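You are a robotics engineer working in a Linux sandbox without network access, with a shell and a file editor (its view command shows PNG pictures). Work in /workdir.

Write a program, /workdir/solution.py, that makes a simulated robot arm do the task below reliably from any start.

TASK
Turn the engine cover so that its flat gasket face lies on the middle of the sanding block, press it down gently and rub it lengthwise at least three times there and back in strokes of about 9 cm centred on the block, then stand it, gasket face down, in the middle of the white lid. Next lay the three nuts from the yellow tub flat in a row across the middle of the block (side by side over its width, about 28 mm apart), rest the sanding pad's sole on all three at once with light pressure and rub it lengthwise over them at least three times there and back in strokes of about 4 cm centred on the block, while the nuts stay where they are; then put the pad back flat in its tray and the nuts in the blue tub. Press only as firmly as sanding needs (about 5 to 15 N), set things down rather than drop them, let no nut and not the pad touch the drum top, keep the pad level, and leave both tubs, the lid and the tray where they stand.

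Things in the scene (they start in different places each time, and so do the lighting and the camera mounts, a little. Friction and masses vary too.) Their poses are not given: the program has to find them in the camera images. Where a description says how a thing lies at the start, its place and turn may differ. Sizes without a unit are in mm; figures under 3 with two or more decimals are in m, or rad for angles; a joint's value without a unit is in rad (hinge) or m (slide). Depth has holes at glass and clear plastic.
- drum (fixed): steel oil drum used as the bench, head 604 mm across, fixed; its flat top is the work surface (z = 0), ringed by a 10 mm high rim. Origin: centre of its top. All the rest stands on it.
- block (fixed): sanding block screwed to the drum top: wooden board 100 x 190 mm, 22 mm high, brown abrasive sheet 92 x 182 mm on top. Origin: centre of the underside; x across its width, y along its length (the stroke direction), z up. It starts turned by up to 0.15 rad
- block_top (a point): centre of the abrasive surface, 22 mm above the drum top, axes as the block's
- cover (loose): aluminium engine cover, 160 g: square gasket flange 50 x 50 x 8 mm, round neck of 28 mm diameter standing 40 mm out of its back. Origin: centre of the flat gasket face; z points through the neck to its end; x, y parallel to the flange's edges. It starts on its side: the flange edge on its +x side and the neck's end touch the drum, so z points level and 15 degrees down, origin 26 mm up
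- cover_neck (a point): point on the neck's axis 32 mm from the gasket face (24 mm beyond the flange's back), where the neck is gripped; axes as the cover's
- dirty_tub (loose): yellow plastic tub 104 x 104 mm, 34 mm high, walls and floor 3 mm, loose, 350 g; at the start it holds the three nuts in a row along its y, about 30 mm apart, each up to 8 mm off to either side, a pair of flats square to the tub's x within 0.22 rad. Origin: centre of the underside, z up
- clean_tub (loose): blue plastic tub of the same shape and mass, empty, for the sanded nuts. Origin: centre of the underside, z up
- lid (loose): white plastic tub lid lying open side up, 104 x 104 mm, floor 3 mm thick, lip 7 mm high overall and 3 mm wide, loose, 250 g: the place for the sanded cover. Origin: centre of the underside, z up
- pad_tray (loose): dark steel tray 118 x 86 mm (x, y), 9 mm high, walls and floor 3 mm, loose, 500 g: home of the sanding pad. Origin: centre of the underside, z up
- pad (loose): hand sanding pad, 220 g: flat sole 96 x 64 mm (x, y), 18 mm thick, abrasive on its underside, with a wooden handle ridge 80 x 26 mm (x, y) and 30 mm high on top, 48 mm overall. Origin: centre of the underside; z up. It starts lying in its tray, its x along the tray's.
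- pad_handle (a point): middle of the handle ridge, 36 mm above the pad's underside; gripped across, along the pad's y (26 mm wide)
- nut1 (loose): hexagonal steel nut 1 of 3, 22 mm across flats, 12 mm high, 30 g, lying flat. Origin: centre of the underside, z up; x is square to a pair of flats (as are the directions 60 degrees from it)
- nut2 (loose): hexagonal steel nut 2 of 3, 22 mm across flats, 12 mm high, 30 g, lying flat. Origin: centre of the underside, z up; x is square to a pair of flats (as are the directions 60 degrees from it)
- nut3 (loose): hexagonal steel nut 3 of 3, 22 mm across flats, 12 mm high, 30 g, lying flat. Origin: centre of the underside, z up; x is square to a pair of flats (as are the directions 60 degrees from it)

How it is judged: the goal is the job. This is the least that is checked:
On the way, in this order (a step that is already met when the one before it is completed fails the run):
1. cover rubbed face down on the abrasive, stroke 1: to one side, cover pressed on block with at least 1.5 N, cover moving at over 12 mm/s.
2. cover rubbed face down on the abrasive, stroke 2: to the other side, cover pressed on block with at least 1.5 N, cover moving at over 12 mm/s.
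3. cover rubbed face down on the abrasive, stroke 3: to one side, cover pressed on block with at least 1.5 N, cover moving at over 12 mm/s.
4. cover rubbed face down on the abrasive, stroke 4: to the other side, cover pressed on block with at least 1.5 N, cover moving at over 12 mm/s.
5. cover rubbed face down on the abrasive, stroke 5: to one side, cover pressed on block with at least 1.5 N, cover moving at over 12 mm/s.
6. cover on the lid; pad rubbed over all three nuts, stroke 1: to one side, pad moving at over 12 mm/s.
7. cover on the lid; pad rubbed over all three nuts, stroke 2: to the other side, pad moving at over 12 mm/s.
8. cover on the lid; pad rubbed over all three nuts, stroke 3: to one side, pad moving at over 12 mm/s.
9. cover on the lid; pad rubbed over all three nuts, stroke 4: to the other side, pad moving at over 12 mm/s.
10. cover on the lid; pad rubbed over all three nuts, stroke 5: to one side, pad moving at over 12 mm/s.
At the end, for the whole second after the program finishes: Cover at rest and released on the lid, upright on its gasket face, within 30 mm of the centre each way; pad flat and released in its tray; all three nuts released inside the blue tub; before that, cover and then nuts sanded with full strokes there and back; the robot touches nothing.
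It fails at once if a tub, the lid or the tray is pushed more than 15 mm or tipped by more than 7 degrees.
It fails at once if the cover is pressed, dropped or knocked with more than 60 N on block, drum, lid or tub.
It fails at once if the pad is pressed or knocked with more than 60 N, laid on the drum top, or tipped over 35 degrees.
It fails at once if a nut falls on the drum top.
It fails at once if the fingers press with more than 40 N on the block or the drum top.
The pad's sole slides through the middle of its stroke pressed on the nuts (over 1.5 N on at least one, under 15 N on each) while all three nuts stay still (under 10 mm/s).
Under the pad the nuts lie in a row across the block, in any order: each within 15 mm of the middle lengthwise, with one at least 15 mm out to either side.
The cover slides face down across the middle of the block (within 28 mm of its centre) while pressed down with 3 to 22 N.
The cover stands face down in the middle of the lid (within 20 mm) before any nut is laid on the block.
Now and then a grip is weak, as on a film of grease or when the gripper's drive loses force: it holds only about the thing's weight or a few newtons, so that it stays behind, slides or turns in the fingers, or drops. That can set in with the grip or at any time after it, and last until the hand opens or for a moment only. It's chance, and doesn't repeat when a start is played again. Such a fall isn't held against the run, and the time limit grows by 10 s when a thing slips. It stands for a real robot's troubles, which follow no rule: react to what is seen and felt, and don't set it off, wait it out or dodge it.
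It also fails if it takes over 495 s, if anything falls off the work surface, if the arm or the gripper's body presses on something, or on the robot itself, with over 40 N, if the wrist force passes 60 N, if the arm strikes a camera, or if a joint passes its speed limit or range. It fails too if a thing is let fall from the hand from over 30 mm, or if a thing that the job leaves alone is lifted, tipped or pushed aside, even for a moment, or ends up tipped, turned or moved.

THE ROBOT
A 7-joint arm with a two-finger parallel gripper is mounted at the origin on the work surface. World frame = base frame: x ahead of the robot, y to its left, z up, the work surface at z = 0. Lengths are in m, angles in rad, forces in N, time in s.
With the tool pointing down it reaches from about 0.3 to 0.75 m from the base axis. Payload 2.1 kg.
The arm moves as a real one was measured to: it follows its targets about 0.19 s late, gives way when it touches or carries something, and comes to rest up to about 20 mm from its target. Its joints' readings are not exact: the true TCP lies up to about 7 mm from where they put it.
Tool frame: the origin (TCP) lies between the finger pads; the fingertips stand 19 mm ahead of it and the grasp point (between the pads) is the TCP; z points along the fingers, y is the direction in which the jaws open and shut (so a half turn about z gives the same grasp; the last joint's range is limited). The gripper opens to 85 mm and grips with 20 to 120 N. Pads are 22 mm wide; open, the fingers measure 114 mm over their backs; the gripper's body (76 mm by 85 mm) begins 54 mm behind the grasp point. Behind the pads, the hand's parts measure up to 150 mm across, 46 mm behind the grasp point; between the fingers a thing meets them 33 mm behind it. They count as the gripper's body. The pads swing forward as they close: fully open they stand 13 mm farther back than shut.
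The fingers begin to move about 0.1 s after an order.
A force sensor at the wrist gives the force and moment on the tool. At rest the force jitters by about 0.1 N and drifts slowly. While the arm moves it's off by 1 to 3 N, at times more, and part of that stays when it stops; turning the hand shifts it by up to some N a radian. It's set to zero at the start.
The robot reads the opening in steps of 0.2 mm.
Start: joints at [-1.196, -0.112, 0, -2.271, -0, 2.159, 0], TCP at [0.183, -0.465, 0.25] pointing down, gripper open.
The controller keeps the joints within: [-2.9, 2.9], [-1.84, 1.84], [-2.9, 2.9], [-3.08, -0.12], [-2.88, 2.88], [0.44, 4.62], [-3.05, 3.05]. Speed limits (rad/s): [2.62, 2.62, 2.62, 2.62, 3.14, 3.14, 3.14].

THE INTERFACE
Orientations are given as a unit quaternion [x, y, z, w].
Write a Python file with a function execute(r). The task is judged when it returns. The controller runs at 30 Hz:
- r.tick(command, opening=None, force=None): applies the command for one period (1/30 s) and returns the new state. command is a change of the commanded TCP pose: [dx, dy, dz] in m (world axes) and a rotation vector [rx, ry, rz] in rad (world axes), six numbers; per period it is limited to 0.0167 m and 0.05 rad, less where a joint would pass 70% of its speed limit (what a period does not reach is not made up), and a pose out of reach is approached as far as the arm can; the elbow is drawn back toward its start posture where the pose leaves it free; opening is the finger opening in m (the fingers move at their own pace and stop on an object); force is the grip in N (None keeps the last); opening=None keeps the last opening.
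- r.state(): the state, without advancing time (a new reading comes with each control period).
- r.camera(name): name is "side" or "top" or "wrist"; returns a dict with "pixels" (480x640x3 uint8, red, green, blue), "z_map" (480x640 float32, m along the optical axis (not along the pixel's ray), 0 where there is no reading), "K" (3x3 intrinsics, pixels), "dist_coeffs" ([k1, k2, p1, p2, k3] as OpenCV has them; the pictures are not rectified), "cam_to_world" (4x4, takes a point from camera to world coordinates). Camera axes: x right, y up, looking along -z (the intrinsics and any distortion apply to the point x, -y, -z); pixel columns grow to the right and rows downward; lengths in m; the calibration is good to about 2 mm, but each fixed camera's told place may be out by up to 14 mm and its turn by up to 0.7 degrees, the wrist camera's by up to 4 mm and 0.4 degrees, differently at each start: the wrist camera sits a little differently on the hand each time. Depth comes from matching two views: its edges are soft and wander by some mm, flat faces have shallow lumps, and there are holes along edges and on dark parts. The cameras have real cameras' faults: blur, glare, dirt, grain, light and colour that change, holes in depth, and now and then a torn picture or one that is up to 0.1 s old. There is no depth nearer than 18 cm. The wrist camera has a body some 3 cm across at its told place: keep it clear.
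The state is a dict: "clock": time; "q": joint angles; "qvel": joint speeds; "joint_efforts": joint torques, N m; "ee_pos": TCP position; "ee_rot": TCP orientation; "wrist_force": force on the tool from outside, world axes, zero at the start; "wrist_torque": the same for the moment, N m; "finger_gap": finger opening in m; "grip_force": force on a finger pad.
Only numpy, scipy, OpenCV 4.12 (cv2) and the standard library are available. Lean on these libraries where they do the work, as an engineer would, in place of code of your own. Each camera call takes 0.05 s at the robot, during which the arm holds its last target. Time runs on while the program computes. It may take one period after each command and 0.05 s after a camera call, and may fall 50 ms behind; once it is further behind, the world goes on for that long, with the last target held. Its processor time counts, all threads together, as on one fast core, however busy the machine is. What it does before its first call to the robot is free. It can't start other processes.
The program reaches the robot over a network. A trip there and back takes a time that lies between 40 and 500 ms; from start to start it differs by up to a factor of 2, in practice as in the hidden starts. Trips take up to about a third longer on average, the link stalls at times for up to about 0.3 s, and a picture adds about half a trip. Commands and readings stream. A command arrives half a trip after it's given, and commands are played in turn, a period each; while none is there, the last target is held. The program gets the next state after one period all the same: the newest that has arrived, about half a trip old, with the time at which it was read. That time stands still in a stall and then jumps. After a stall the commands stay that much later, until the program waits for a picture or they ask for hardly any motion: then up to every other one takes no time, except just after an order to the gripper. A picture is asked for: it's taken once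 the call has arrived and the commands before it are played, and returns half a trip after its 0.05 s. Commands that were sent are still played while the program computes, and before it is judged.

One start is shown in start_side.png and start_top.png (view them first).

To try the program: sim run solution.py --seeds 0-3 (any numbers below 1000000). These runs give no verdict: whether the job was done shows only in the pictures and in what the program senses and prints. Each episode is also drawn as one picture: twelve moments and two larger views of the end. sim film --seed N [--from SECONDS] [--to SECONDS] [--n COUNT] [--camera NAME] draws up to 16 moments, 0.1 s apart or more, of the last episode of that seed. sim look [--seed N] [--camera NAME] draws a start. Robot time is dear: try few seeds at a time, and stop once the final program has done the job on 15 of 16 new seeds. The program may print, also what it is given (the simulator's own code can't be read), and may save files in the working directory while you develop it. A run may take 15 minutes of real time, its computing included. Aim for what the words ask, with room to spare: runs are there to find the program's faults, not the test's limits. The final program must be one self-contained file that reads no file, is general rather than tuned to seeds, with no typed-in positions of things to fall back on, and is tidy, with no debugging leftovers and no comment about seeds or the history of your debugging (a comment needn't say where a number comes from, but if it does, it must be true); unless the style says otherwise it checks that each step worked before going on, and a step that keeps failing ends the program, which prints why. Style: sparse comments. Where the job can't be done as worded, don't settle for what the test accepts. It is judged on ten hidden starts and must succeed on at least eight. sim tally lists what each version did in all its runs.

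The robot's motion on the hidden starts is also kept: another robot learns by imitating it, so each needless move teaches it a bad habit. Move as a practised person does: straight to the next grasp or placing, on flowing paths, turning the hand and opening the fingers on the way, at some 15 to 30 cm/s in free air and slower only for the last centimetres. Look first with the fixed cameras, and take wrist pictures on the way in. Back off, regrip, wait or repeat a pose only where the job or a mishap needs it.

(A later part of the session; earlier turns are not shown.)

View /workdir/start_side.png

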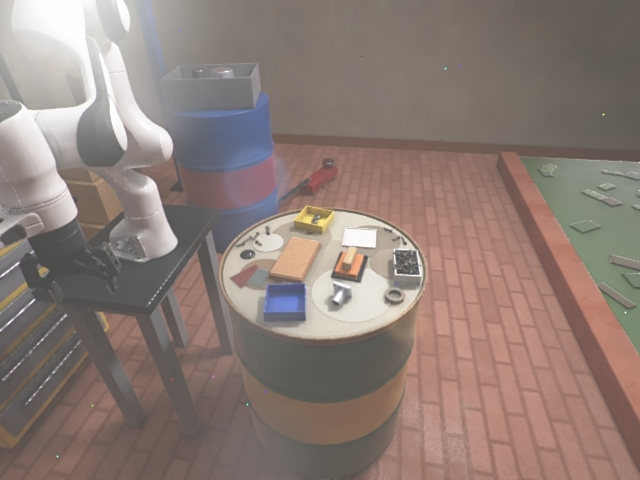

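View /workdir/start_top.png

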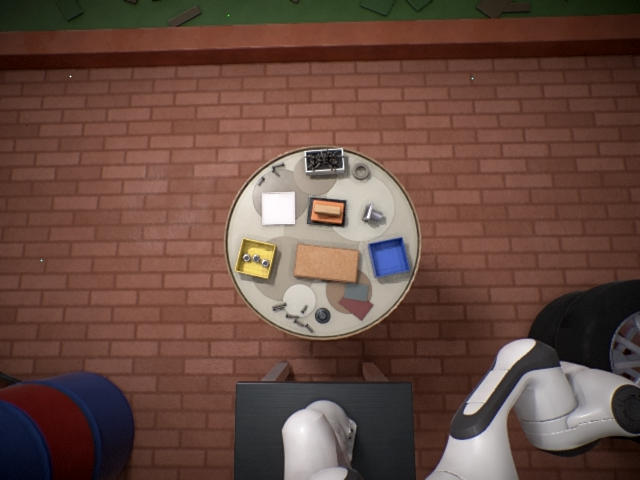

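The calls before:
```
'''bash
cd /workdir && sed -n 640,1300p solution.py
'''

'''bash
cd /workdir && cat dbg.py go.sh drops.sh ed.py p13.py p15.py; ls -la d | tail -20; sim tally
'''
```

```text
                        nuts.append(nut)
        return nuts

    def fit_solid(self, distance, middle, start, base, radius):
        """Fit a surface to the points about `middle`: its middle, its axis and the share that fits."""
        near = self.points[apart(self.points, middle) < radius]
        near = np.float64(near[near[:, 2] > base + 0.005])
        if len(near) < 40:
            return middle, start.apply(UP), 0.0
        near = near[::max(1, len(near) // 700)]

        def misfit(x):
            return distance((near - middle - x[:3]) @ (Rotation.from_rotvec(x[3:] * 30) * start).as_matrix())

        x = np.zeros(6)
        for scale in (0.004, 0.001):
            x = least_squares(misfit, x, loss="cauchy", f_scale=scale, x_scale=0.003, max_nfev=15).x
        off = np.abs(misfit(x))
        return (middle + x[:3], (Rotation.from_rotvec(x[3:] * 30) * start).apply(UP),
                np.sum(off < 0.002) / max(np.sum(off < 0.25 * radius), 0.5 * len(off)))

    def find_tipped_nuts(self, centre, radius, avoid):
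        """Nuts that stand on a side or lean, best first; their place is their middle."""
        nuts = []
        for base in (0.002, BLOCK_TOP):
            for spot in self.match(NUT_STANDING, centre, radius, 0.002, np.arange(8) * np.pi / 8, base,
                                   avoid=avoid, count=3):
                if spot.score > 0.2:
                    middle, axis, score = max(
                        (self.fit_solid(nut_distance, spot.at(z=0.011), Rotation.from_euler("ZY", [spot.yaw, tilt]),
                                        spot.pos[2], 0.02) for tilt in (np.pi / 2, 0.7, -0.7)), key=lambda fit: fit[2])
                    axis *= np.copysign(1, axis[2])
                    if score > 0.75 and middle[2] > spot.pos[2] + 0.005:
                        nuts.append(Spot(middle, np.arctan2(axis[1], axis[0]),
                                         score + spot.score, np.arcsin(axis[2])))
        return sorted(nuts, key=lambda nut: -nut.score)

    def fit_cover(self, guess):
        middle = guess.pos + 0.018 * guess.axis()
        middle, axis, score = self.fit_solid(
            lambda points: cover_distance(points + 0.018 * UP), middle,
            Rotation.from_euler("ZY", [guess.yaw, np.pi / 2 - guess.elevation]),
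            middle[2] - (0.017 if guess.elevation > 1 else 0.0205), 0.045)
        elevation = np.arcsin(axis[2])
        for resting in (LYING, np.pi / 2):
            if abs(elevation - resting) < 0.12:
                elevation = resting
        cover = Spot(middle, np.arctan2(axis[1], axis[0]), score, elevation)
        return replace(cover, pos=middle - 0.018 * cover.axis())

    def find_cover(self, centre, radius, avoid=(), shapes=(COVER_LYING, COVER_UPRIGHT)):
        found = []
        for shape in shapes:
            spot = self.find(shape, centre, radius, (0.0,) if self.fixed else (0.001, BLOCK_TOP), avoid=avoid)
            if shape is COVER_LYING:
                spot = replace(spot, pos=spot.at(*LYING_ORIGIN), elevation=LYING)
            if self.fixed:
                return spot
            if spot.score > -0.2:
                fit = self.fit_cover(spot)
                found.append(replace(fit, score=fit.score + 0.3 * min(spot.score - 0.5, 0)))
        return max(found, key=lambda cover: cover.score, default=replace(spot, score=0.0))


# ---------------------------------------------------------------- planning

def hand_outline():
    """Points on the hand in the tool frame, each with the clearance it needs."""
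    rows = [(0.011, (0.014,), FINGERTIP, -0.003), (0.011, (0.03, 0.037), 0.015, -0.003),
            (0.014, (0.02, 0.044), -0.005, 0.002), (0.018, (0.03, 0.05, 0.07), -0.046, 0.006)]
    rows += [(0.038, (0, 0.02, 0.04), z, 0.008) for z in (-0.054, -0.08, -0.11, -0.14)]
    rows += [(0.07, (0, 0.04), -0.19, 0.008)]
    points = {(sx * x, sy * y, z, margin) for x, ys, z, margin in rows for y in ys
              for sx in (-1, 1) for sy in (-1, 1)}
    points |= {(-0.085 + x, -0.0235 + y, -0.123 + z, 0.014)
               for x in (-0.015, 0.015) for y in (-0.018, 0.018) for z in (-0.015, 0.015)}
    return np.array(sorted(points))


HAND = hand_outline()


class Terrain:
    """Heights of all that stands on the drum, but for the cover."""
    CELL = 0.004

    def __init__(self, drum, views, cover, solids):
        self.heights = 0
        for view, noise in views:
            heights, _, self.corner = view.grid(drum, 0.5, self.CELL)
            places = np.moveaxis(np.indices(heights.shape), 0, -1) * self.CELL + self.corner
            own = apart(places, cover.pos + 0.016 * cover.axis()) < 0.04 + noise
            self.heights = np.maximum(self.heights, np.where((heights > noise) & ~own, heights, 0))
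        self.heights[np.abs(apart(places, drum) - DRUM_RADIUS) < 0.008] = 0.01
        for spot, x, y, z in solids:
            local = np.abs(spot.local(np.c_[places.reshape(-1, 2), np.zeros(heights.size)]))
            inside = ((local[:, 0] < x / 2) & (local[:, 1] < y / 2)).reshape(heights.shape)
            self.heights[inside] = np.maximum(self.heights[inside], z)
        self.heights = cv2.dilate(np.float32(self.heights), cv2.getStructuringElement(cv2.MORPH_ELLIPSE, (5, 5)))

    def clearance(self, points):
        cells = np.clip(np.rint((points[..., :2] - self.corner) / self.CELL).astype(int), 0, len(self.heights) - 1)
        return points[..., 2] - self.heights[cells[..., 0], cells[..., 1]]

    def rehearse(self, q, routes):
        """Run routes (n, knots, 7) on the arm model: their cost, and the joints at the end."""
        q = np.broadcast_to(q, (len(routes), 7))
        travel, worst = np.zeros(len(routes)), np.zeros(len(routes))
        pos, turn, jac, wrist = kinematics(q)
        for start, end in zip(routes.swapaxes(0, 1), routes.swapaxes(0, 1)[1:]):
            steps = int(max(np.abs(end - start)[:, :3].max() / 0.03, np.abs(end - start)[:, 3:].max() / 0.2)) + 1
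            for share in np.arange(1, steps + 1) / steps:
                pose = start + share * (end - start)
                for periods in (4, 0):
                    dq = np.clip(joint_step(q, jac, twist(pos, turn, pose[:, :3], turn_of(pose)), periods), -0.5, 0.5)
                    q = q + dq
                    travel += np.linalg.norm(dq, axis=1)
                    pos, turn, jac, wrist = kinematics(q)
                hand = pos[:, None] + HAND[:, :3] @ turn.as_matrix().swapaxes(1, 2)
                # Elbow not stretched, and the wrist not folded so far that the camera nears the forearm.
                joints = np.maximum(np.maximum(Q_MIN + 0.2 - q, q - Q_MAX + 0.2).max(1),
                                    np.maximum(q[:, 3] + 0.75, 1.25 - q[:, 5]))
                worst = np.max([worst, (HAND[:, 3] - self.clearance(hand)).max(1), 0.1 * joints,
                                0.09 - self.clearance(wrist), np.linalg.norm(pos - pose[:, :3], axis=1) - 0.003], 0)
        return travel + 2000 * worst, q


def neck_grip(cover, flip, tilt, near_yaw):
    """Fingertips on the neck of a lying cover, the hand leaning by `tilt` toward the neck's end."""
    yaw = near_yaw + wrap(cover.yaw + np.pi * flip - near_yaw)
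    pose = np.r_[cover.pos + np.interp(tilt, [0, 0.6], [0.035, 0.03]) * cover.axis(), yaw, -tilt if flip else tilt]
    return backed_off(pose, 0.011)


def backed_off(pose, distance):
    return moved(pose, -distance * turn_of(pose).apply(UP))


def viewpoint(grip):
    """A pose on the way in to `grip` from which the wrist camera has depth of the thing."""
    pose = np.array(grip)
    pose[4] = max(grip[4], grip[4] / 2)
    return moved(backed_off(pose, 0.07), 0.03 * UP + 0.015 * heading(grip[3]))


def carried(grip, point, target, yaw, pitch):
    """The pose that takes `point` of a thing held at `grip` to `target`."""
    offset = turn_of(grip).inv().apply(point - grip[:3]) * [1, 0, 1]
    return np.r_[target - turn_of(np.r_[target, yaw, pitch]).apply(offset), yaw, pitch]


def set_down_pose(grip, cover, block, yaw, stand):
    """The pose that stands the held cover on the block's middle, or lays it there."""
    if stand:
        sense = np.sign(np.cos(grip[3] - cover.yaw))
        pitch = grip[4] - sense * (np.pi / 2 - cover.elevation)
        return carried(grip, cover.pos, block.at(z=BLOCK_TOP), yaw, pitch)
    pitch = grip[4] - np.sign(np.cos(grip[3] - cover.yaw)) * (LYING - cover.elevation)
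    return carried(grip, cover.pos + 0.02 * cover.axis(), block.at(z=BLOCK_TOP + 0.0209), yaw, pitch)


def plan_turn(terrain, q, start, cover, block):
    """Choose how to grip the lying cover and put it on the block: (flip, tilt, yaw, end yaw, stand).

    Standing it up takes a leaning hand. Where there is no room or reach for that, it is first
    laid on the block with its neck lengthwise.
    """
    picks, routes = [], []
    for flip in (0, 1):
        for tilt in np.radians([0, 15, 30, 36, 42, 48, 54]):
            for near_yaw in (-np.pi, np.pi):
                grip = neck_grip(cover, flip, tilt, near_yaw)
                if abs(grip[3]) < 3.4:
                    picks.append((flip, tilt, grip))
                    routes.append([start, viewpoint(grip), backed_off(grip, 0.035), grip, raised(grip, 0.11)])
    costs, joints = terrain.rehearse(q, np.array(routes))
    plans, routes, rows, extra = [], [], [], []
    for row in np.flatnonzero(costs < costs.min() + 16):
        flip, tilt, grip = picks[row]
        options = [(block.yaw + side * np.pi / 2, False) for side in (-1, 1)]
        options += [(yaw, True) for yaw in np.radians(np.arange(-160, 161, 20))]
        for yaw, stand in options:
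            end = set_down_pose(grip, cover, block, yaw, stand)
            if abs(end[4]) < 1.25:
                plans.append((flip, tilt, grip[3], yaw, stand))
                routes.append([raised(grip, 0.11), raised(end, 0.11), end, *retreat(end),
                               above(block, block.yaw, 0.135)])
                rows.append(row)
                extra.append(0 if stand else 12)
    more, _ = terrain.rehearse(joints[rows], np.array(routes))
    total = costs[rows] + more + extra
    if total.min() > 60:
        raise Failure("there is no room to grip the cover")
    return plans[total.argmin()]


def retreat(pose):
    clear = moved(backed_off(pose, 0.025), 0.02 * UP)
    return [clear, np.r_[clear[:2], clear[2] + 0.025, pose[3], 0.7 * pose[4]]]


def nut_grip(nut, sides, low, tall, near_yaw):
    """Of the sides (hand yaw, width, demerit), the grip with most room for the fingers among the
    low and the tall obstacles: (merit, pose, opening, width)."""
    side, spare, shift = (a.ravel() for a in np.meshgrid(
        np.arange(len(sides)), [0.011, 0.017], [-0.007, -0.004, -0.002, 0, 0.002, 0.004, 0.007]))
    yaw, width, demerit = np.array(sides)[side].T
    yaw, half = nearest_turn(yaw, np.pi, near_yaw), (width + spare) / 2
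    room = np.minimum(0.008, spare / 2)
    for obstacles, thickness in ((low, 0.008), (tall, 0.0145)):
        outline = np.stack([(x + shift + 1j * sign * y) * np.exp(1j * yaw) for x in np.linspace(-0.011, 0.011, 5)
                            for y in np.linspace(width / 2, half + thickness, 5) for sign in (-1, 1)], 1)
        points = np.stack([outline.real, outline.imag], -1) + nut.pos[:2]
        if len(obstacles):
            room = np.minimum(room, cKDTree(obstacles).query(points, distance_upper_bound=0.012)[0].min(1) - 0.001)
    merit = room - 0.01 * (room < 0.001) - 0.4 * np.abs(shift) - demerit - 0.002 * np.abs(yaw - near_yaw)
    i = merit.argmax()
    return merit[i], np.r_[nut.pos + shift[i] * heading(yaw[i]), yaw[i], 0], 2 * half[i], width[i]


def flat_sides(nut):
    return [(nut.yaw + np.pi / 2 + flats + skew, 0.0254 * np.cos(np.pi / 6 - abs(skew)), min(0.015 * abs(skew) + 0.02 * skew ** 2, 0.006))
            for flats in np.arange(3) * np.pi / 3 for skew in (-0.26, -0.1, -0.05, 0, 0.05, 0.1, 0.26, 0.52)]


def above(spot, yaw, height):
    """A pose from which the fingers don't hide the spot."""
    return np.r_[spot.pos[:2] + 0.02 * heading(yaw)[:2], height, yaw, 0]


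def refined(spot, found, period, enough=0.3):
    return replace(found, yaw=nearest_turn(found.yaw, period, spot.yaw)) if found.score > enough else spot


def inside(tub, point):
    return np.abs(tub.local(point)[:2]).max() < 0.049


# ---------------------------------------------------------------- the job

class Job:
    TRIES = 6

    def __init__(self, robot):
        self.robot = robot
        self.arm = Arm(robot)
        self.free_slots = [-1, 0, 1]
        self.cover_sanded = self.nuts_sanded = self.pad_astray = False
        self.home = self.last_block_view = None
        self.mount_shifts = []
        self.mishap_at = self.arm.last_held

    def run(self):
        self.attempt("surveying the drum", self.survey)
        self.attempt("finding the lid", self.overview)
        self.attempt("sanding the cover", self.sand_cover)
        self.attempt("laying out the nuts", self.lay_out_nuts)
        self.attempt("sanding the nuts", self.sand_nuts)
        self.attempt("putting the nuts away", self.put_nuts_away)

    def attempt(self, name, step):
        for tries in range(self.TRIES):
            try:
                self.tries = tries
                return step()
            except Mishap as mishap:
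                print(f"{self.arm.state['clock']:.0f} s, {name}: {mishap}")
                reason, self.mishap_at = mishap, self.arm.last_held
        raise Failure(f"{name} keeps failing: {reason}")

    def way_to(self, pose, height):
        """Legs that lead up to `height` and across to above `pose`."""
        start = self.arm.pose
        if apart(start, pose) < 0.025 and abs(start[3] - pose[3]) < 0.3:
            return []
        legs = [(raised(start, height), FAST)] if start[2] < height - 0.003 else []
        return legs + ([(raised(pose, height), FAST)] if pose[2] + 0.028 < height else [])

    def look(self, pose=None, height=0.1):
        if pose is not None:
            self.arm.move(*self.way_to(pose, height), (pose, FAST))
        for retakes in (2, 1, 0):
            try:
                return self.wrist_view()
            except Mishap:
                if not retakes:
                    raise

    def wrist_view(self):
        """Each picture also tells where the camera really sits: by the fingertips and the drum's height."""
        shot, hand = self.arm.picture()
        shift, mount = np.median(self.mount_shifts or [np.zeros(3)], 0), self.arm.mount.copy()
        mount[:3, 3] += shift
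        view = View(dict(shot, cam_to_world=hand @ mount), hand[:3, 3])
        if abs(self.arm.pose[4]) < 0.05 and not self.arm.holding and self.arm.gap > 0.025:
            mount[2, 3] += view.floor
            step = np.r_[-fingertip_error(shot, mount, self.arm.gap), view.floor]
            self.mount_shifts.append(shift + step)
            view.points += np.float32(hand[:3, :2] @ (np.median(self.mount_shifts, 0) - shift)[:2])
< truncated lines 300-356 >
...over

    # ---- cover

    def sand_cover(self):
        if self.tries:
            self.search_cover()
        for _ in range(4):
            if self.cover.elevation < 1.3:
                self.turn_cover()
        arm, cover, block = self.arm, self.cover, self.block
        if cover.elevation < 1.3:
            raise Mishap("the cover won't stay on its face")
        if self.cover_sanded and np.abs(self.lid.local(cover.pos)[:2]).max() < 0.012:
            return
        grips = np.array([np.r_[cover.at(z=0.034), block.yaw + turn, 0] for turn in (0, 0.8, -0.8, 1.57)])
        costs, _ = self.terrain.rehearse(arm.q, np.stack([[arm.pose] * 4, raised(grips, 0.11), grips], 1))
        grip = grips[np.argmin(costs + [0, 8, 8, 8])]
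        held = arm.grasp(self.way_to(grip, 0.11) + [(moved(grip, 0.038 * UP), FAST), (grip, SLOW)], NECK_WIDTH, *COVER_GRIP)
        if not self.cover_sanded:
            unloaded = np.median(arm.free_forces) - arm.weight
            centre = carried(held, cover.pos, block.at(z=BLOCK_TOP), block.yaw, held[4])
            if apart(cover.pos, block.pos) > 0.02:
                self.put_cover(centre)
            arm.rub(centre, heading(block.yaw + np.pi / 2), 0.045, 34, NECK_WIDTH, unloaded)
            self.cover_sanded = True
        self.put_cover(carried(held, cover.pos, self.lid.at(z=FLOOR), block.yaw, held[4]))
        arm.release(0.056)

    def put_cover(self, goal):
        early = self.arm.land(self.way_to(goal, 0.11), goal)
        if not -0.009 < early < 0.005:
            self.arm.release(0.056)
            raise Mishap(f"the cover touched down {early * 1000:.0f} mm off the expected height")

    def search_cover(self):
        self.arm.open(0.056)
        if self.arm.pose[2] < 0.09:
            self.arm.move(*[(pose, FAST) for pose in retreat(self.arm.pose)])
        for view, place in self.wide_views():
            cover = view.find_cover(place, 0.18, [(self.pad.pos, 0.04)])
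            if cover.score > 0.6:
                self.cover = cover
                if cover.elevation > 1.3:
                    self.see_cover(above(cover, self.block.yaw, cover.pos[2] + 0.112), cover.pos)
                return
        raise Mishap("can't find the cover")

    def see_cover(self, pose, near):
        view = self.look(pose, 0.11)
        if apart(near, self.block.pos) < 0.03:
            self.block = refined(self.block, view.find(BLOCK, self.block.pos, 0.02), np.pi)
        self.cover = view.find_cover(near, 0.04)
        if self.cover.score < 0.6:
            raise Mishap("the cover is not where it was put")

    def turn_cover(self):
        arm, block = self.arm, self.block
        flip, tilt, yaw, end_yaw, stand = plan_turn(self.terrain, arm.q, arm.pose, self.cover, block)
        cover = self.look(viewpoint(neck_grip(self.cover, flip, tilt, yaw)), 0).fit_cover(self.cover)
        if cover.score < 0.5 or abs(wrap(cover.yaw - self.cover.yaw)) > 0.4:
            raise Mishap("the cover looks different from close by")
        grip = neck_grip(cover, flip, tilt, yaw)
        held = arm.grasp([(backed_off(grip, 0.035), FAST), (grip, SLOW)], NECK_WIDTH, *COVER_GRIP)
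        goal = set_down_pose(held, cover, block, end_yaw, stand)
        arm.land([(raised(held, 0.11), FAST), (raised(goal, 0.11), FAST)], moved(goal, 0.003 * stand * UP))
        arm.release(0.056)
        arm.move(*[(pose, FAST) for pose in retreat(arm.pose)],
                 (above(block, block.yaw if stand else end_yaw, 0.135), FAST))
        self.see_cover(None, block.pos)

    # ---- nuts

    def see_block(self):
        view = self.look(above(self.block, self.block.yaw, 0.125))
        self.block = refined(self.block, view.find(BLOCK, self.block.pos, 0.02), np.pi)
        return view, [nut for nut in view.find_nuts(self.block.pos, 0.095) if nut.pos[2] > 0.015
                      and np.all(np.abs(self.block.local(nut.pos)[:2]) < [0.05, 0.095])]

    def see_tub(self, name):
        tub = getattr(self, name)
        view = self.look(above(tub, nearest_turn(tub.yaw, np.pi), 0.11))
        tub = refined(tub, view.find_tub(tub.pos, 0.025), np.pi / 2, 0.2)
        setattr(self, name, tub)
        return view, [nut for nut in view.find_nuts(tub.pos, 0.06) if inside(tub, nut.pos)]

    def search_nut(self, is_done):
        """Find a nut that went astray and look at it closely; one that isn't flat is laid on the block."""
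        big = [(self.lid.pos, 0.032), (self.pad.pos, 0.025)]
        for view, place in self.wide_views():
            flat = view.find_nuts(place, 0.15)
            astray = [nut for nut in flat if not is_done(nut)] or [
                nut for nut in view.find_tipped_nuts(place, 0.15, big + [(nut.pos, 0.012) for nut in flat])
                if not is_done(nut)]
            for seen in astray[:2]:
                for _ in range(4):
                    view = self.look(above(seen, 0.0, seen.pos[2] + 0.105))
                    flat = view.find_nuts(seen.pos, 0.06)
                    wanted = [nut for nut in flat if apart(nut.pos, seen.pos) < 0.025 and not is_done(nut)]
                    if wanted:
                        return view, wanted[:1], flat
                    tipped = view.find_tipped_nuts(seen.pos, 0.022, [(nut.pos, 0.012) for nut in flat])
                    if not tipped:
                        break
                    seen = self.tip_nut_over(view, tipped[0], flat)
        raise Mishap("can't find the missing nut")

    def obstacles(self, view, nut, nuts, gone, base):
        """Points (x, y) of the low and the tall things about a nut that rests at height `base`."""
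        heights, _, corner = view.grid(nut.pos, 0.05, 0.002)
        places = np.moveaxis(np.indices(heights.shape), 0, -1) * 0.002 + corner
        for other in [nut] + nuts + gone:
            heights[(apart(places, other.pos) < 0.016) & (heights < other.pos[2] + 0.016)] = 0
        rim = [xy for a in (-0.0505, 0.0505) for b in np.linspace(-0.05, 0.05, 41) for xy in ((a, b), (b, a))]
        tall = np.r_[places[heights > base + 0.017], [tub.at(*xy)[:2] for tub in (self.yellow, self.blue) for xy in rim]]
        low = [other.pos[:2] + 0.011 * heading(a)[:2] for other in nuts if other is not nut for a in np.arange(16) * np.pi / 8]
        return np.vstack([places[heights > base + 0.005]] + low), tall

    def grasp_nut(self, grip, opening, width):
        self.arm.open(opening)
        entry = 0.042 if grip[2] < 0.035 else 0.028
        legs = self.way_to(grip, 0.09) + [(moved(grip, entry * UP), FAST), (grip, SLOW)]
        return self.arm.grasp(legs, width, *NUT_GRIP)

    def tip_nut_over(self, view, nut, nuts):
        """Set a nut on the block, leaning so far that it settles flat; if it is hemmed in and must be
        taken by its faces, as it stands."""
        arm, block = self.arm, self.block
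        sides = [(nut.yaw, 0.024, 0)] + [(nut.yaw + np.pi / 2, NUT_HEIGHT, 0.004)] * bool(nut.elevation < 0.6)
        _, grip, opening, width = nut_grip(
            nut, sides, *self.obstacles(view, nut, nuts, [], nut.pos[2] - 0.008), arm.pose[3])
        held = self.grasp_nut(moved(grip, (FINGERTIP - 0.004) * UP), opening, width)
        lean = np.clip(np.pi / 2 - nut.elevation - 0.4, 0, 0.8) * (width > NUT_HEIGHT)
        senses = [np.sign(np.cos(held[3] - nut.yaw))] if nut.elevation > 0.15 else [1, -1]
        goals = np.array([carried(held, nut.pos, block.at(y=y, z=BLOCK_TOP + 0.012), block.yaw + yaw, -sense * lean)
                          for y in (-0.06, 0.06) for yaw in (-1.57, 0, 1.57) for sense in senses])
        start = np.broadcast_to(raised(held, 0.09), goals.shape)
        costs, _ = self.terrain.rehearse(arm.q, np.stack([start, raised(goals, 0.09), moved(goals, 0.008 * UP)], 1))
        goal = goals[costs.argmin()]
        arm.land(self.way_to(goal, 0.09), goal)
        arm.release(opening)
        return Spot(block.at(y=block.local(goal[:3])[1], z=BLOCK_TOP), 0.0)

    def pick_nuts(self, view, wanted, nuts, near_yaw):
        """Grip the wanted nuts one after another, the most accessible first: (nut, hand pose)."""
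        gone = []
        while wanted:
            (_, grip, opening, width), nut = max(
                ((nut_grip(nut, flat_sides(nut), *self.obstacles(view, nut, nuts, gone, nut.pos[2]), near_yaw), nut)
                 for nut in wanted), key=lambda pair: pair[0][0])
            yield nut, self.grasp_nut(moved(grip, (FINGERTIP + 0.003) * UP), opening, width)
            gone.append(nut)
            wanted, nuts = ([n for n in group if n is not nut] for group in (wanted, nuts))

    def put_nut(self, nut, held, yaw, target, opening):
        goal = carried(held, nut.pos, target, yaw, held[4])
        self.arm.land(self.way_to(goal, 0.09), goal, 0.04 if target[2] < 0.015 else 0.028)
        self.arm.release(opening)

    def row_place(self, slot):
        return self.block.at(x=slot * NUT_PITCH, z=BLOCK_TOP)

    def slot_of(self, nut, tolerance=0.007):
        x, y, z = self.block.local(nut.pos)
        slot = int(np.clip(np.rint(x / NUT_PITCH), -1, 1))
        fits = max(abs(x - slot * NUT_PITCH), abs(y)) < tolerance and abs(z - BLOCK_TOP) < 0.004
        return slot if fits else None

    def lay_out_nuts(self):
        # The block is known to be as it was left if the hand has been no further than the yellow tub.
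        row_known = not self.tries or inside(self.yellow, self.mishap_at)
        for _ in range(6):
            nuts, crowded = [], False
            if not (row_known and self.free_slots):
                view, nuts = self.see_block()
                self.free_slots = [slot for slot in (-1, 0, 1) if slot not in map(self.slot_of, nuts)]
                if not self.free_slots:
                    return
                crowded = any(view.top_height(self.row_place(slot), 0.013, 97) > BLOCK_TOP + 0.007
                              for slot in self.free_slots)
            row_known = False
            wanted = sorted((nut for nut in nuts if self.slot_of(nut) is None),
                            key=lambda nut: abs(self.block.local(nut.pos)[1]))[:1]
            if wanted:
                others = [nut for nut in nuts if nut is not wanted[0]]
                self.free_slots.sort(key=lambda slot: 0.01 * apart(wanted[0].pos, self.row_place(slot)) - min(
                    [apart(nut.pos, self.row_place(slot)) for nut in others] + [0.027]))
            elif not crowded:
                view, nuts = self.see_tub("yellow")
                wanted = list(nuts)
            if not wanted:
                view, wanted, nuts = self.search_nut(lambda nut: self.slot_of(nut) is not None)
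            for nut, held in self.pick_nuts(view, wanted[:len(self.free_slots)], nuts, self.arm.pose[3]):
                self.put_nut(nut, held, self.block.yaw, self.row_place(self.free_slots[0]), 0.034)
                self.free_slots.pop(0)
        raise Mishap("the row is not complete")

    def put_nuts_away(self):
        self.blue.yaw = nearest_turn(self.blue.yaw, np.pi / 2, self.block.yaw)
        for _ in range(6):
            view, nuts = self.last_block_view or self.see_block()
            wanted, self.last_block_view, taken = list(nuts), None, None
            if not wanted and self.nuts_are_stored():
                return
            if not wanted:
                view, wanted, nuts = self.search_nut(lambda nut: inside(self.blue, nut.pos))
            for nut, held in self.pick_nuts(view, wanted, nuts, self.block.yaw):
                if taken is None:
                    taken = list(self.see_tub("blue")[0].volume_in(self.blue)[1])
                places = [self.blue.at(x, y, FLOOR) for y in (0, -0.016, 0.016) for x in (-0.0285, 0.0285, 0)]
                place = max(places, key=lambda place: min([apart(point, place) for point in taken] + [0.0145]))
                self.put_nut(nut, held, self.blue.yaw, place, 0.032)
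                taken += [place + 0.012 * heading(a) for a in np.arange(6) * np.pi / 3]
            if taken and self.nuts_are_stored():
                return
        raise Mishap("a nut is still out")

    def nuts_are_stored(self):
        view, nuts = self.see_tub("blue")
        return len(nuts) >= 3 or view.volume_in(self.blue)[0] > 2.6 * NUT_VOLUME

    # ---- pad

    def see_pad(self, near):
        """The pad, and the pitch at which it lies."""
        yaw = nearest_turn(near.yaw, np.pi, self.block.yaw)
        view = self.look(above(near, yaw, near.pos[2] + 0.122))
        pad = view.find(PAD, near.pos, 0.025, (near.pos[2],))
        pad.yaw = nearest_turn(pad.yaw, np.pi, yaw)
        back, middle, front = (view.top_height(pad.at(x), 0.008) for x in (-0.025, 0, 0.025))
        if pad.score < 0.4 or np.isnan(back + middle + front):
            raise Mishap("can't see the pad")
        pitch = np.arctan2(back - front, 0.05)
        pad.pos[2] = middle - 0.048
        return pad, pitch if abs(pitch) > 0.035 else 0.0

    def search_pad(self):
        for view, place in self.wide_views():
            pad = view.find(PAD, place, 0.16, (0.002, 0.012, BLOCK_TOP, BLOCK_TOP + NUT_HEIGHT))
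            if pad.score > 0.45:
                return pad
        raise Mishap("can't find the pad")

    def sand_nuts(self):
        arm, block = self.arm, self.block
        arm.open(0.05)
        pad, pitch = self.see_pad(self.search_pad() if self.pad_astray else self.pad)
        self.home = home = self.home or pad
        at_home = np.all(np.abs(home.local(pad.pos)) < [0.01, 0.01, 0.002]) and not pitch
        if not (at_home and self.nuts_sanded):
            self.pad_astray = True
            grip = np.r_[pad.at(z=0.042), pad.yaw, pitch]
            held = arm.grasp([(moved(grip, 0.032 * UP), FAST), (grip, SLOW)], HANDLE_WIDTH, *PAD_GRIP)
            held[4] -= pitch
            if not self.nuts_sanded:
                goal = carried(held, pad.pos, block.at(z=BLOCK_TOP + NUT_HEIGHT), block.yaw, held[4])
                self.put_pad(goal, 0.004 + 0.002 * self.tries)
                arm.rub(goal, heading(block.yaw + np.pi / 2), 0.02, 26, HANDLE_WIDTH, np.median(arm.free_forces))
                self.nuts_sanded = True
            self.put_pad(carried(held, pad.pos, home.pos, home.yaw, held[4]), 0.0025)
            arm.release(0.05)
        self.pad, self.pad_astray = home, False
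        _, nuts = self.last_block_view = self.see_block()
        if {self.slot_of(nut, 0.013) for nut in nuts} != {-1, 0, 1}:
            self.nuts_sanded, self.free_slots = False, []
            self.attempt("laying out the nuts again", self.lay_out_nuts)
            raise Mishap("the nuts did not stay in their row")

    def put_pad(self, goal, tolerance):
        early = self.arm.land(self.way_to(goal, 0.115), goal)
        if not -0.009 < early < tolerance:
            self.arm.release(0.05)
            raise Mishap(f"the pad touched down {early * 1000:.0f} mm off the expected height")


def execute(r):
    try:
        Job(r).run()
    except Failure as failure:
        print(f"Stopped: {failure}")
```

```text

# ---- dev recorder
import pickle, time, traceback, sys
DROPS=[]
_LOG=[];_PICS=[];_EV=[]
def _wrapm(cls,name,fmt=None):
    f=getattr(cls,name)
    def g(self,*a,**k):
        _EV.append((len(_LOG),name,'in'));r=f(self,*a,**k);_EV.append((len(_LOG),name,'out'))
        if fmt:print('%5.1f'%self.state['clock'],name,fmt(self,a,r))
        return r
    setattr(cls,name,g)
np.set_printoptions(precision=1,suppress=True,linewidth=200)
def _e(m,g):return str((m-g)[:3]*1e3)+str(np.degrees((m-g)[3:5]))
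_wrapm(Arm,'grasp',lambda s,a,r:_e(r,a[0][-1][0])+' gap %.1f F %.0f'%(s.gap*1e3,s.state['grip_force']))
_wrapm(Arm,'land',lambda s,a,r:_e(s.measured(),a[1])+' lag %.0f'%s.lag)
def _st(s,a,r):
    i=[e[0] for e in _EV if e[1]=='stroke'][-2];W=_LOG[i+10+s.delay:];y=np.array([(l['ee_pos']-a[0][:3])@a[1] for l in W])*1e3;F=np.array([l['wrist_force'][2]-a[4] for l in W])
    from scipy.signal import find_peaks
    D=np.array([l['wrist_force']@a[1] for l in W]);Z=np.array([l['wrist_torque'][2] for l in W]);n=len(W)//3
    return '%s ends %s F %s cop %s lean %.2f'%(r,y[find_peaks(abs(y),prominence=5)[0]],np.percentile(F,[2,50,98]),np.array([np.polyfit(D[k*n:k*n+n],Z[k*n:k*n+n],1)[0]*1e3 for k in range(3)]),np.degrees(W[-1]['ref'][4]-W[0]['ref'][4]))
_wrapm(Arm,'stroke',_st);_wrapm(Arm,'release');_wrapm(Arm,'picture')
_pt=plan_turn
def plan_turn(*a):
    r=_pt(*a);print('plan',a[3].pos*1e3,'%.0f'%np.degrees(a[3].yaw),r[0],np.degrees(r[1:4]),r[4]);return r
class _Rec:
    def __init__(s,r):s.r=r;s.n=0
    def state(s):return s.r.state()
    def tick(s,c,*a):
        A=s.job.arm
        if DROPS and A.holding:
            k=sum(1 for e in _EV if e[1:]==('grasp','out'))
            for d in DROPS:
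                if s.n==0 and d(A,s.job):s.n=9;DROPS.remove(d);print('FORCED DROP',k,A.pose[:3]*1e3);break
        if s.n:s.n-=1;a=(.036,a[1])
        st=s.r.tick(c,*a)
        _LOG.append(dict(st,ee_pos=A.pos,ee_rot=A.turn.as_quat(),ref=A.pose,sent=A.sent[0],sentr=A.sent[1].as_quat(),order=a,fr=A.friction,trim=A.trim.copy(),qref=A.q,lag=A.lag));return st
    def camera(s,n):
        c=s.r.camera(n);_PICS.append(dict(c,name=n,i=len(_LOG),s=s.r.state()));return c
_wv=Job.wrist_view
def _p2(s):
    v=_wv(s);_PICS[-1].update(shift=np.median(s.mount_shifts,0),tcp=s.arm.pos,mount=s.arm.mount);return v
Job.wrist_view=_p2
def execute(r):
    rec=_Rec(r);job=rec.job=Job(rec);_PICS.clear()
    try:job.run();print('DONE')
    except Failure as f:print('Stopped',f)
    except Exception:traceback.print_exc(file=sys.stdout)
    finally:
        wk=[(round(l['clock'],1),round(l['grip_force'])) for k,l in enumerate(_LOG[:-4]) if k>0 and l['order'][1] and _LOG[k-1]['grip_force']>.75*l['order'][1]>l['grip_force'] and .2<_LOG[k+4]['grip_force']<.75*l['order'][1]];print('weak',wk)
        name='d/r_%04d.pkl'%int(abs(_PICS[0]['cam_to_world'][0,3])*1e6%10000);print(name)
        pickle.dump((_LOG,_PICS,_EV,{k:vars(v) for k,v in vars(job).items() if isinstance(v,Spot)}),open(name,'wb'))
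cat solution.py dbg.py > dev.py; sim run dev.py --seeds $1
cat solution.py dbg.py > dev.py; echo "DROPS+=[$2]" >> dev.py; sim run dev.py --seeds $1
s=open('solution.py').read()
def rep(a,b):
    global s
    assert s.count(a)==1,(a,s.count(a));s=s.replace(a,b)
def between(a,b,new):
    global s
    i=s.index(a);j=s.index(b,i);s=s[:i]+new+s[j:]
def save():open('solution.py','w').write(s)
from plot import *
import kin
np.set_printoptions(precision=1,suppress=True,linewidth=200)
class Rb:
    def state(s):return s.s
    def camera(s,n):return dict(s.c,cam_to_world=s.c.get('told',s.c['cam_to_world']))
    def tick(s,*a):return s.s
def job(P):
    r=Rb();g=pickle.load(open('d/g1.pkl','rb'));r.s=g['s'];r.c=g['wrist'][0];return r,Job(r)
def view(r,j,c,L):
    r.c=c;r.s=c['s'];j.arm.read(r.s);j.arm.pose=j.arm.measured();j.arm.holding=c['s']['grip_force']>1;return j.wrist_view()
if __name__=='__main__':
  for n in sys.argv[1:]:
    L,P,E,S=load(n);r,j=job(P);o=[];o2=[]
    for c in P[1:14]:
        V=view(r,j,c,L)
        if c['i']>1400 and apart(j.arm.pos,S['block']['pos'])<.03 and len(o2)==0:
            nuts=[x for x in V.find_nuts(S['block']['pos'],.06) if x.pos[2]>.015]
            if len(nuts)==3:
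                rel=[e[0] for e in E if e[1]=='release' and e[2]=='out' and e[0]<c['i']][-3:]
                for i in rel:
                    q=L[i]['q'];p=kinematics(q+reading_error(kinematics(q)[2]))[0];x=min(nuts,key=lambda x:apart(x.pos,p));o2.append(Rotation.from_rotvec(-S['block']['yaw']*UP).apply(x.pos-p)*1e3)
        if abs(j.arm.pose[4])>.2:o.append(round(V.floor*1e3,1))
    print(n,'tilted floors',*o,'nut-tcp',*o2);print(np.array(j.mount_shifts).T*1e3)
from p13 import *
from v import hv
L,P,E,S=load(sys.argv[1]);r,j=job(P);ims=[]
for c in P[1:]:
    V=view(r,j,c,L)
    if float(sys.argv[2])<c['s']['clock']<float(sys.argv[3]):
        p=j.arm.pos;h,v,co=V.grid(p,.12,.001);im=cv2.resize(hv(np.where(v,h,np.nan)),(480,480))
        fl=V.find_nuts(p,.1);tp=V.find_tipped_nuts(p,.1,[(x.pos,.012) for x in fl])
        print('%.1f'%c['s']['clock'],p*1e3,[(x.pos*1e3,'%.2f'%x.score) for x in fl],'TIP',[(x.pos*1e3,'%.2f %.2f'%(x.score,x.elevation)) for x in tp])
        for x in fl+tp:cv2.circle(im,tuple(((x.pos[:2]-co)[::-1]*2000).astype(int)),24,(255,255,255) if x.elevation>1.57 else (255,0,255))
        ims.append(np.vstack([cv2.resize(c['pixels'][...,::-1],(480,360)),im]))
ims=ims[:8];ims+=[ims[0]*0]*(8-len(ims));cv2.imwrite('m.png',np.vstack([np.hstack(ims[:4]),np.hstack(ims[4:])]))
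-rw-r--r-- 1 agent agent 16023466 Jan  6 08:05 ex1.pkl
-rw-r--r-- 1 agent agent 10755099 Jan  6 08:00 g1.pkl
-rw-r--r-- 1 agent agent 24607707 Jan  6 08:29 r_1896.pkl
-rw-r--r-- 1 agent agent 24528734 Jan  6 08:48 r_4463.pkl
-rw-r--r-- 1 agent agent 29054630 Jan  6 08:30 r_5114.pkl
-rw-r--r-- 1 agent agent 24447508 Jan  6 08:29 r_6259.pkl
-rw-r--r-- 1 agent agent 29093045 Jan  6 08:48 r_6291.pkl
-rw-r--r-- 1 agent agent 29154297 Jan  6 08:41 r_7081.pkl
-rw-r--r-- 1 agent agent 31249665 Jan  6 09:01 r_7893.pkl
-rw-r--r-- 1 agent agent 24572119 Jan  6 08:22 r_8065.pkl
-rw-r--r-- 1 agent agent 29201366 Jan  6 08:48 r_8654.pkl
-rw-r--r-- 1 agent agent 28963753 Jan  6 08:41 r_9525.pkl
-rw-r--r-- 1 agent agent 24557689 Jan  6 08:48 r_9855.pkl
-rw-r--r-- 1 agent agent 33802672 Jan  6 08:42 r_9913.pkl
-rw-r--r-- 1 agent agent   252765 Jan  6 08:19 ter_1896.pkl
-rw-r--r-- 1 agent agent   252765 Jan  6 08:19 ter_5114.pkl
-rw-r--r-- 1 agent agent   252765 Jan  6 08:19 ter_6259.pkl
-rw-r--r-- 1 agent agent   252765 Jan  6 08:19 ter_7081.pkl
-rw-r--r-- 1 agent agent   252765 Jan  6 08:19 ter_8065.pkl
-rw-r--r-- 1 agent agent   252765 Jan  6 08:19 ter_9913.pkl
version 1, grab.py: 1 runs, on seeds 1; peak wrist force 0 N, highest fall 0 mm, largest shift of a thing to be left alone 0 mm
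version 2, ex1.py: 1 runs, on seeds 1; peak wrist force 27 N, highest fall 0 mm, largest shift of a thing to be left alone 0 mm
version 3, ex2.py: 6 runs, on seeds 6-11; peak wrist force 3 N, highest fall 0 mm, largest shift of a thing to be left alone 0 mm
version 4, dev.py: 1 runs, on seeds 6; peak wrist force 14 N, highest fall 0 mm, largest shift of a thing to be left alone 0 mm
version 5, dev.py: 4 runs, on seeds 7-10; peak wrist force 15 N, highest fall 0 mm, largest shift of a thing to be left alone 0 mm
version 6, dev.py: 4 runs, on seeds 9,11,16,21; peak wrist force 15 N, highest fall 0 mm, largest shift of a thing to be left alone 0 mm
version 7, dev.py: 4 runs, on seeds 12-15; peak wrist force 13 N, highest fall 0 mm, largest shift of a thing to be left alone 0 mm
version 8, dev.py: 1 runs, on seeds 17; peak wrist force 22 N, highest fall 35 mm, largest shift of a thing to be left alone 22 mm
version 9, dev.py: 1 runs, on seeds 17; peak wrist force 13 N, highest fall 32 mm, largest shift of a thing to be left alone 0 mm
version 10, dev.py: 4 runs, on seeds 18-21; peak wrist force 45 N, highest fall 52 mm, largest shift of a thing to be left alone 22 mm
The program as it stands hasn't run.
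```

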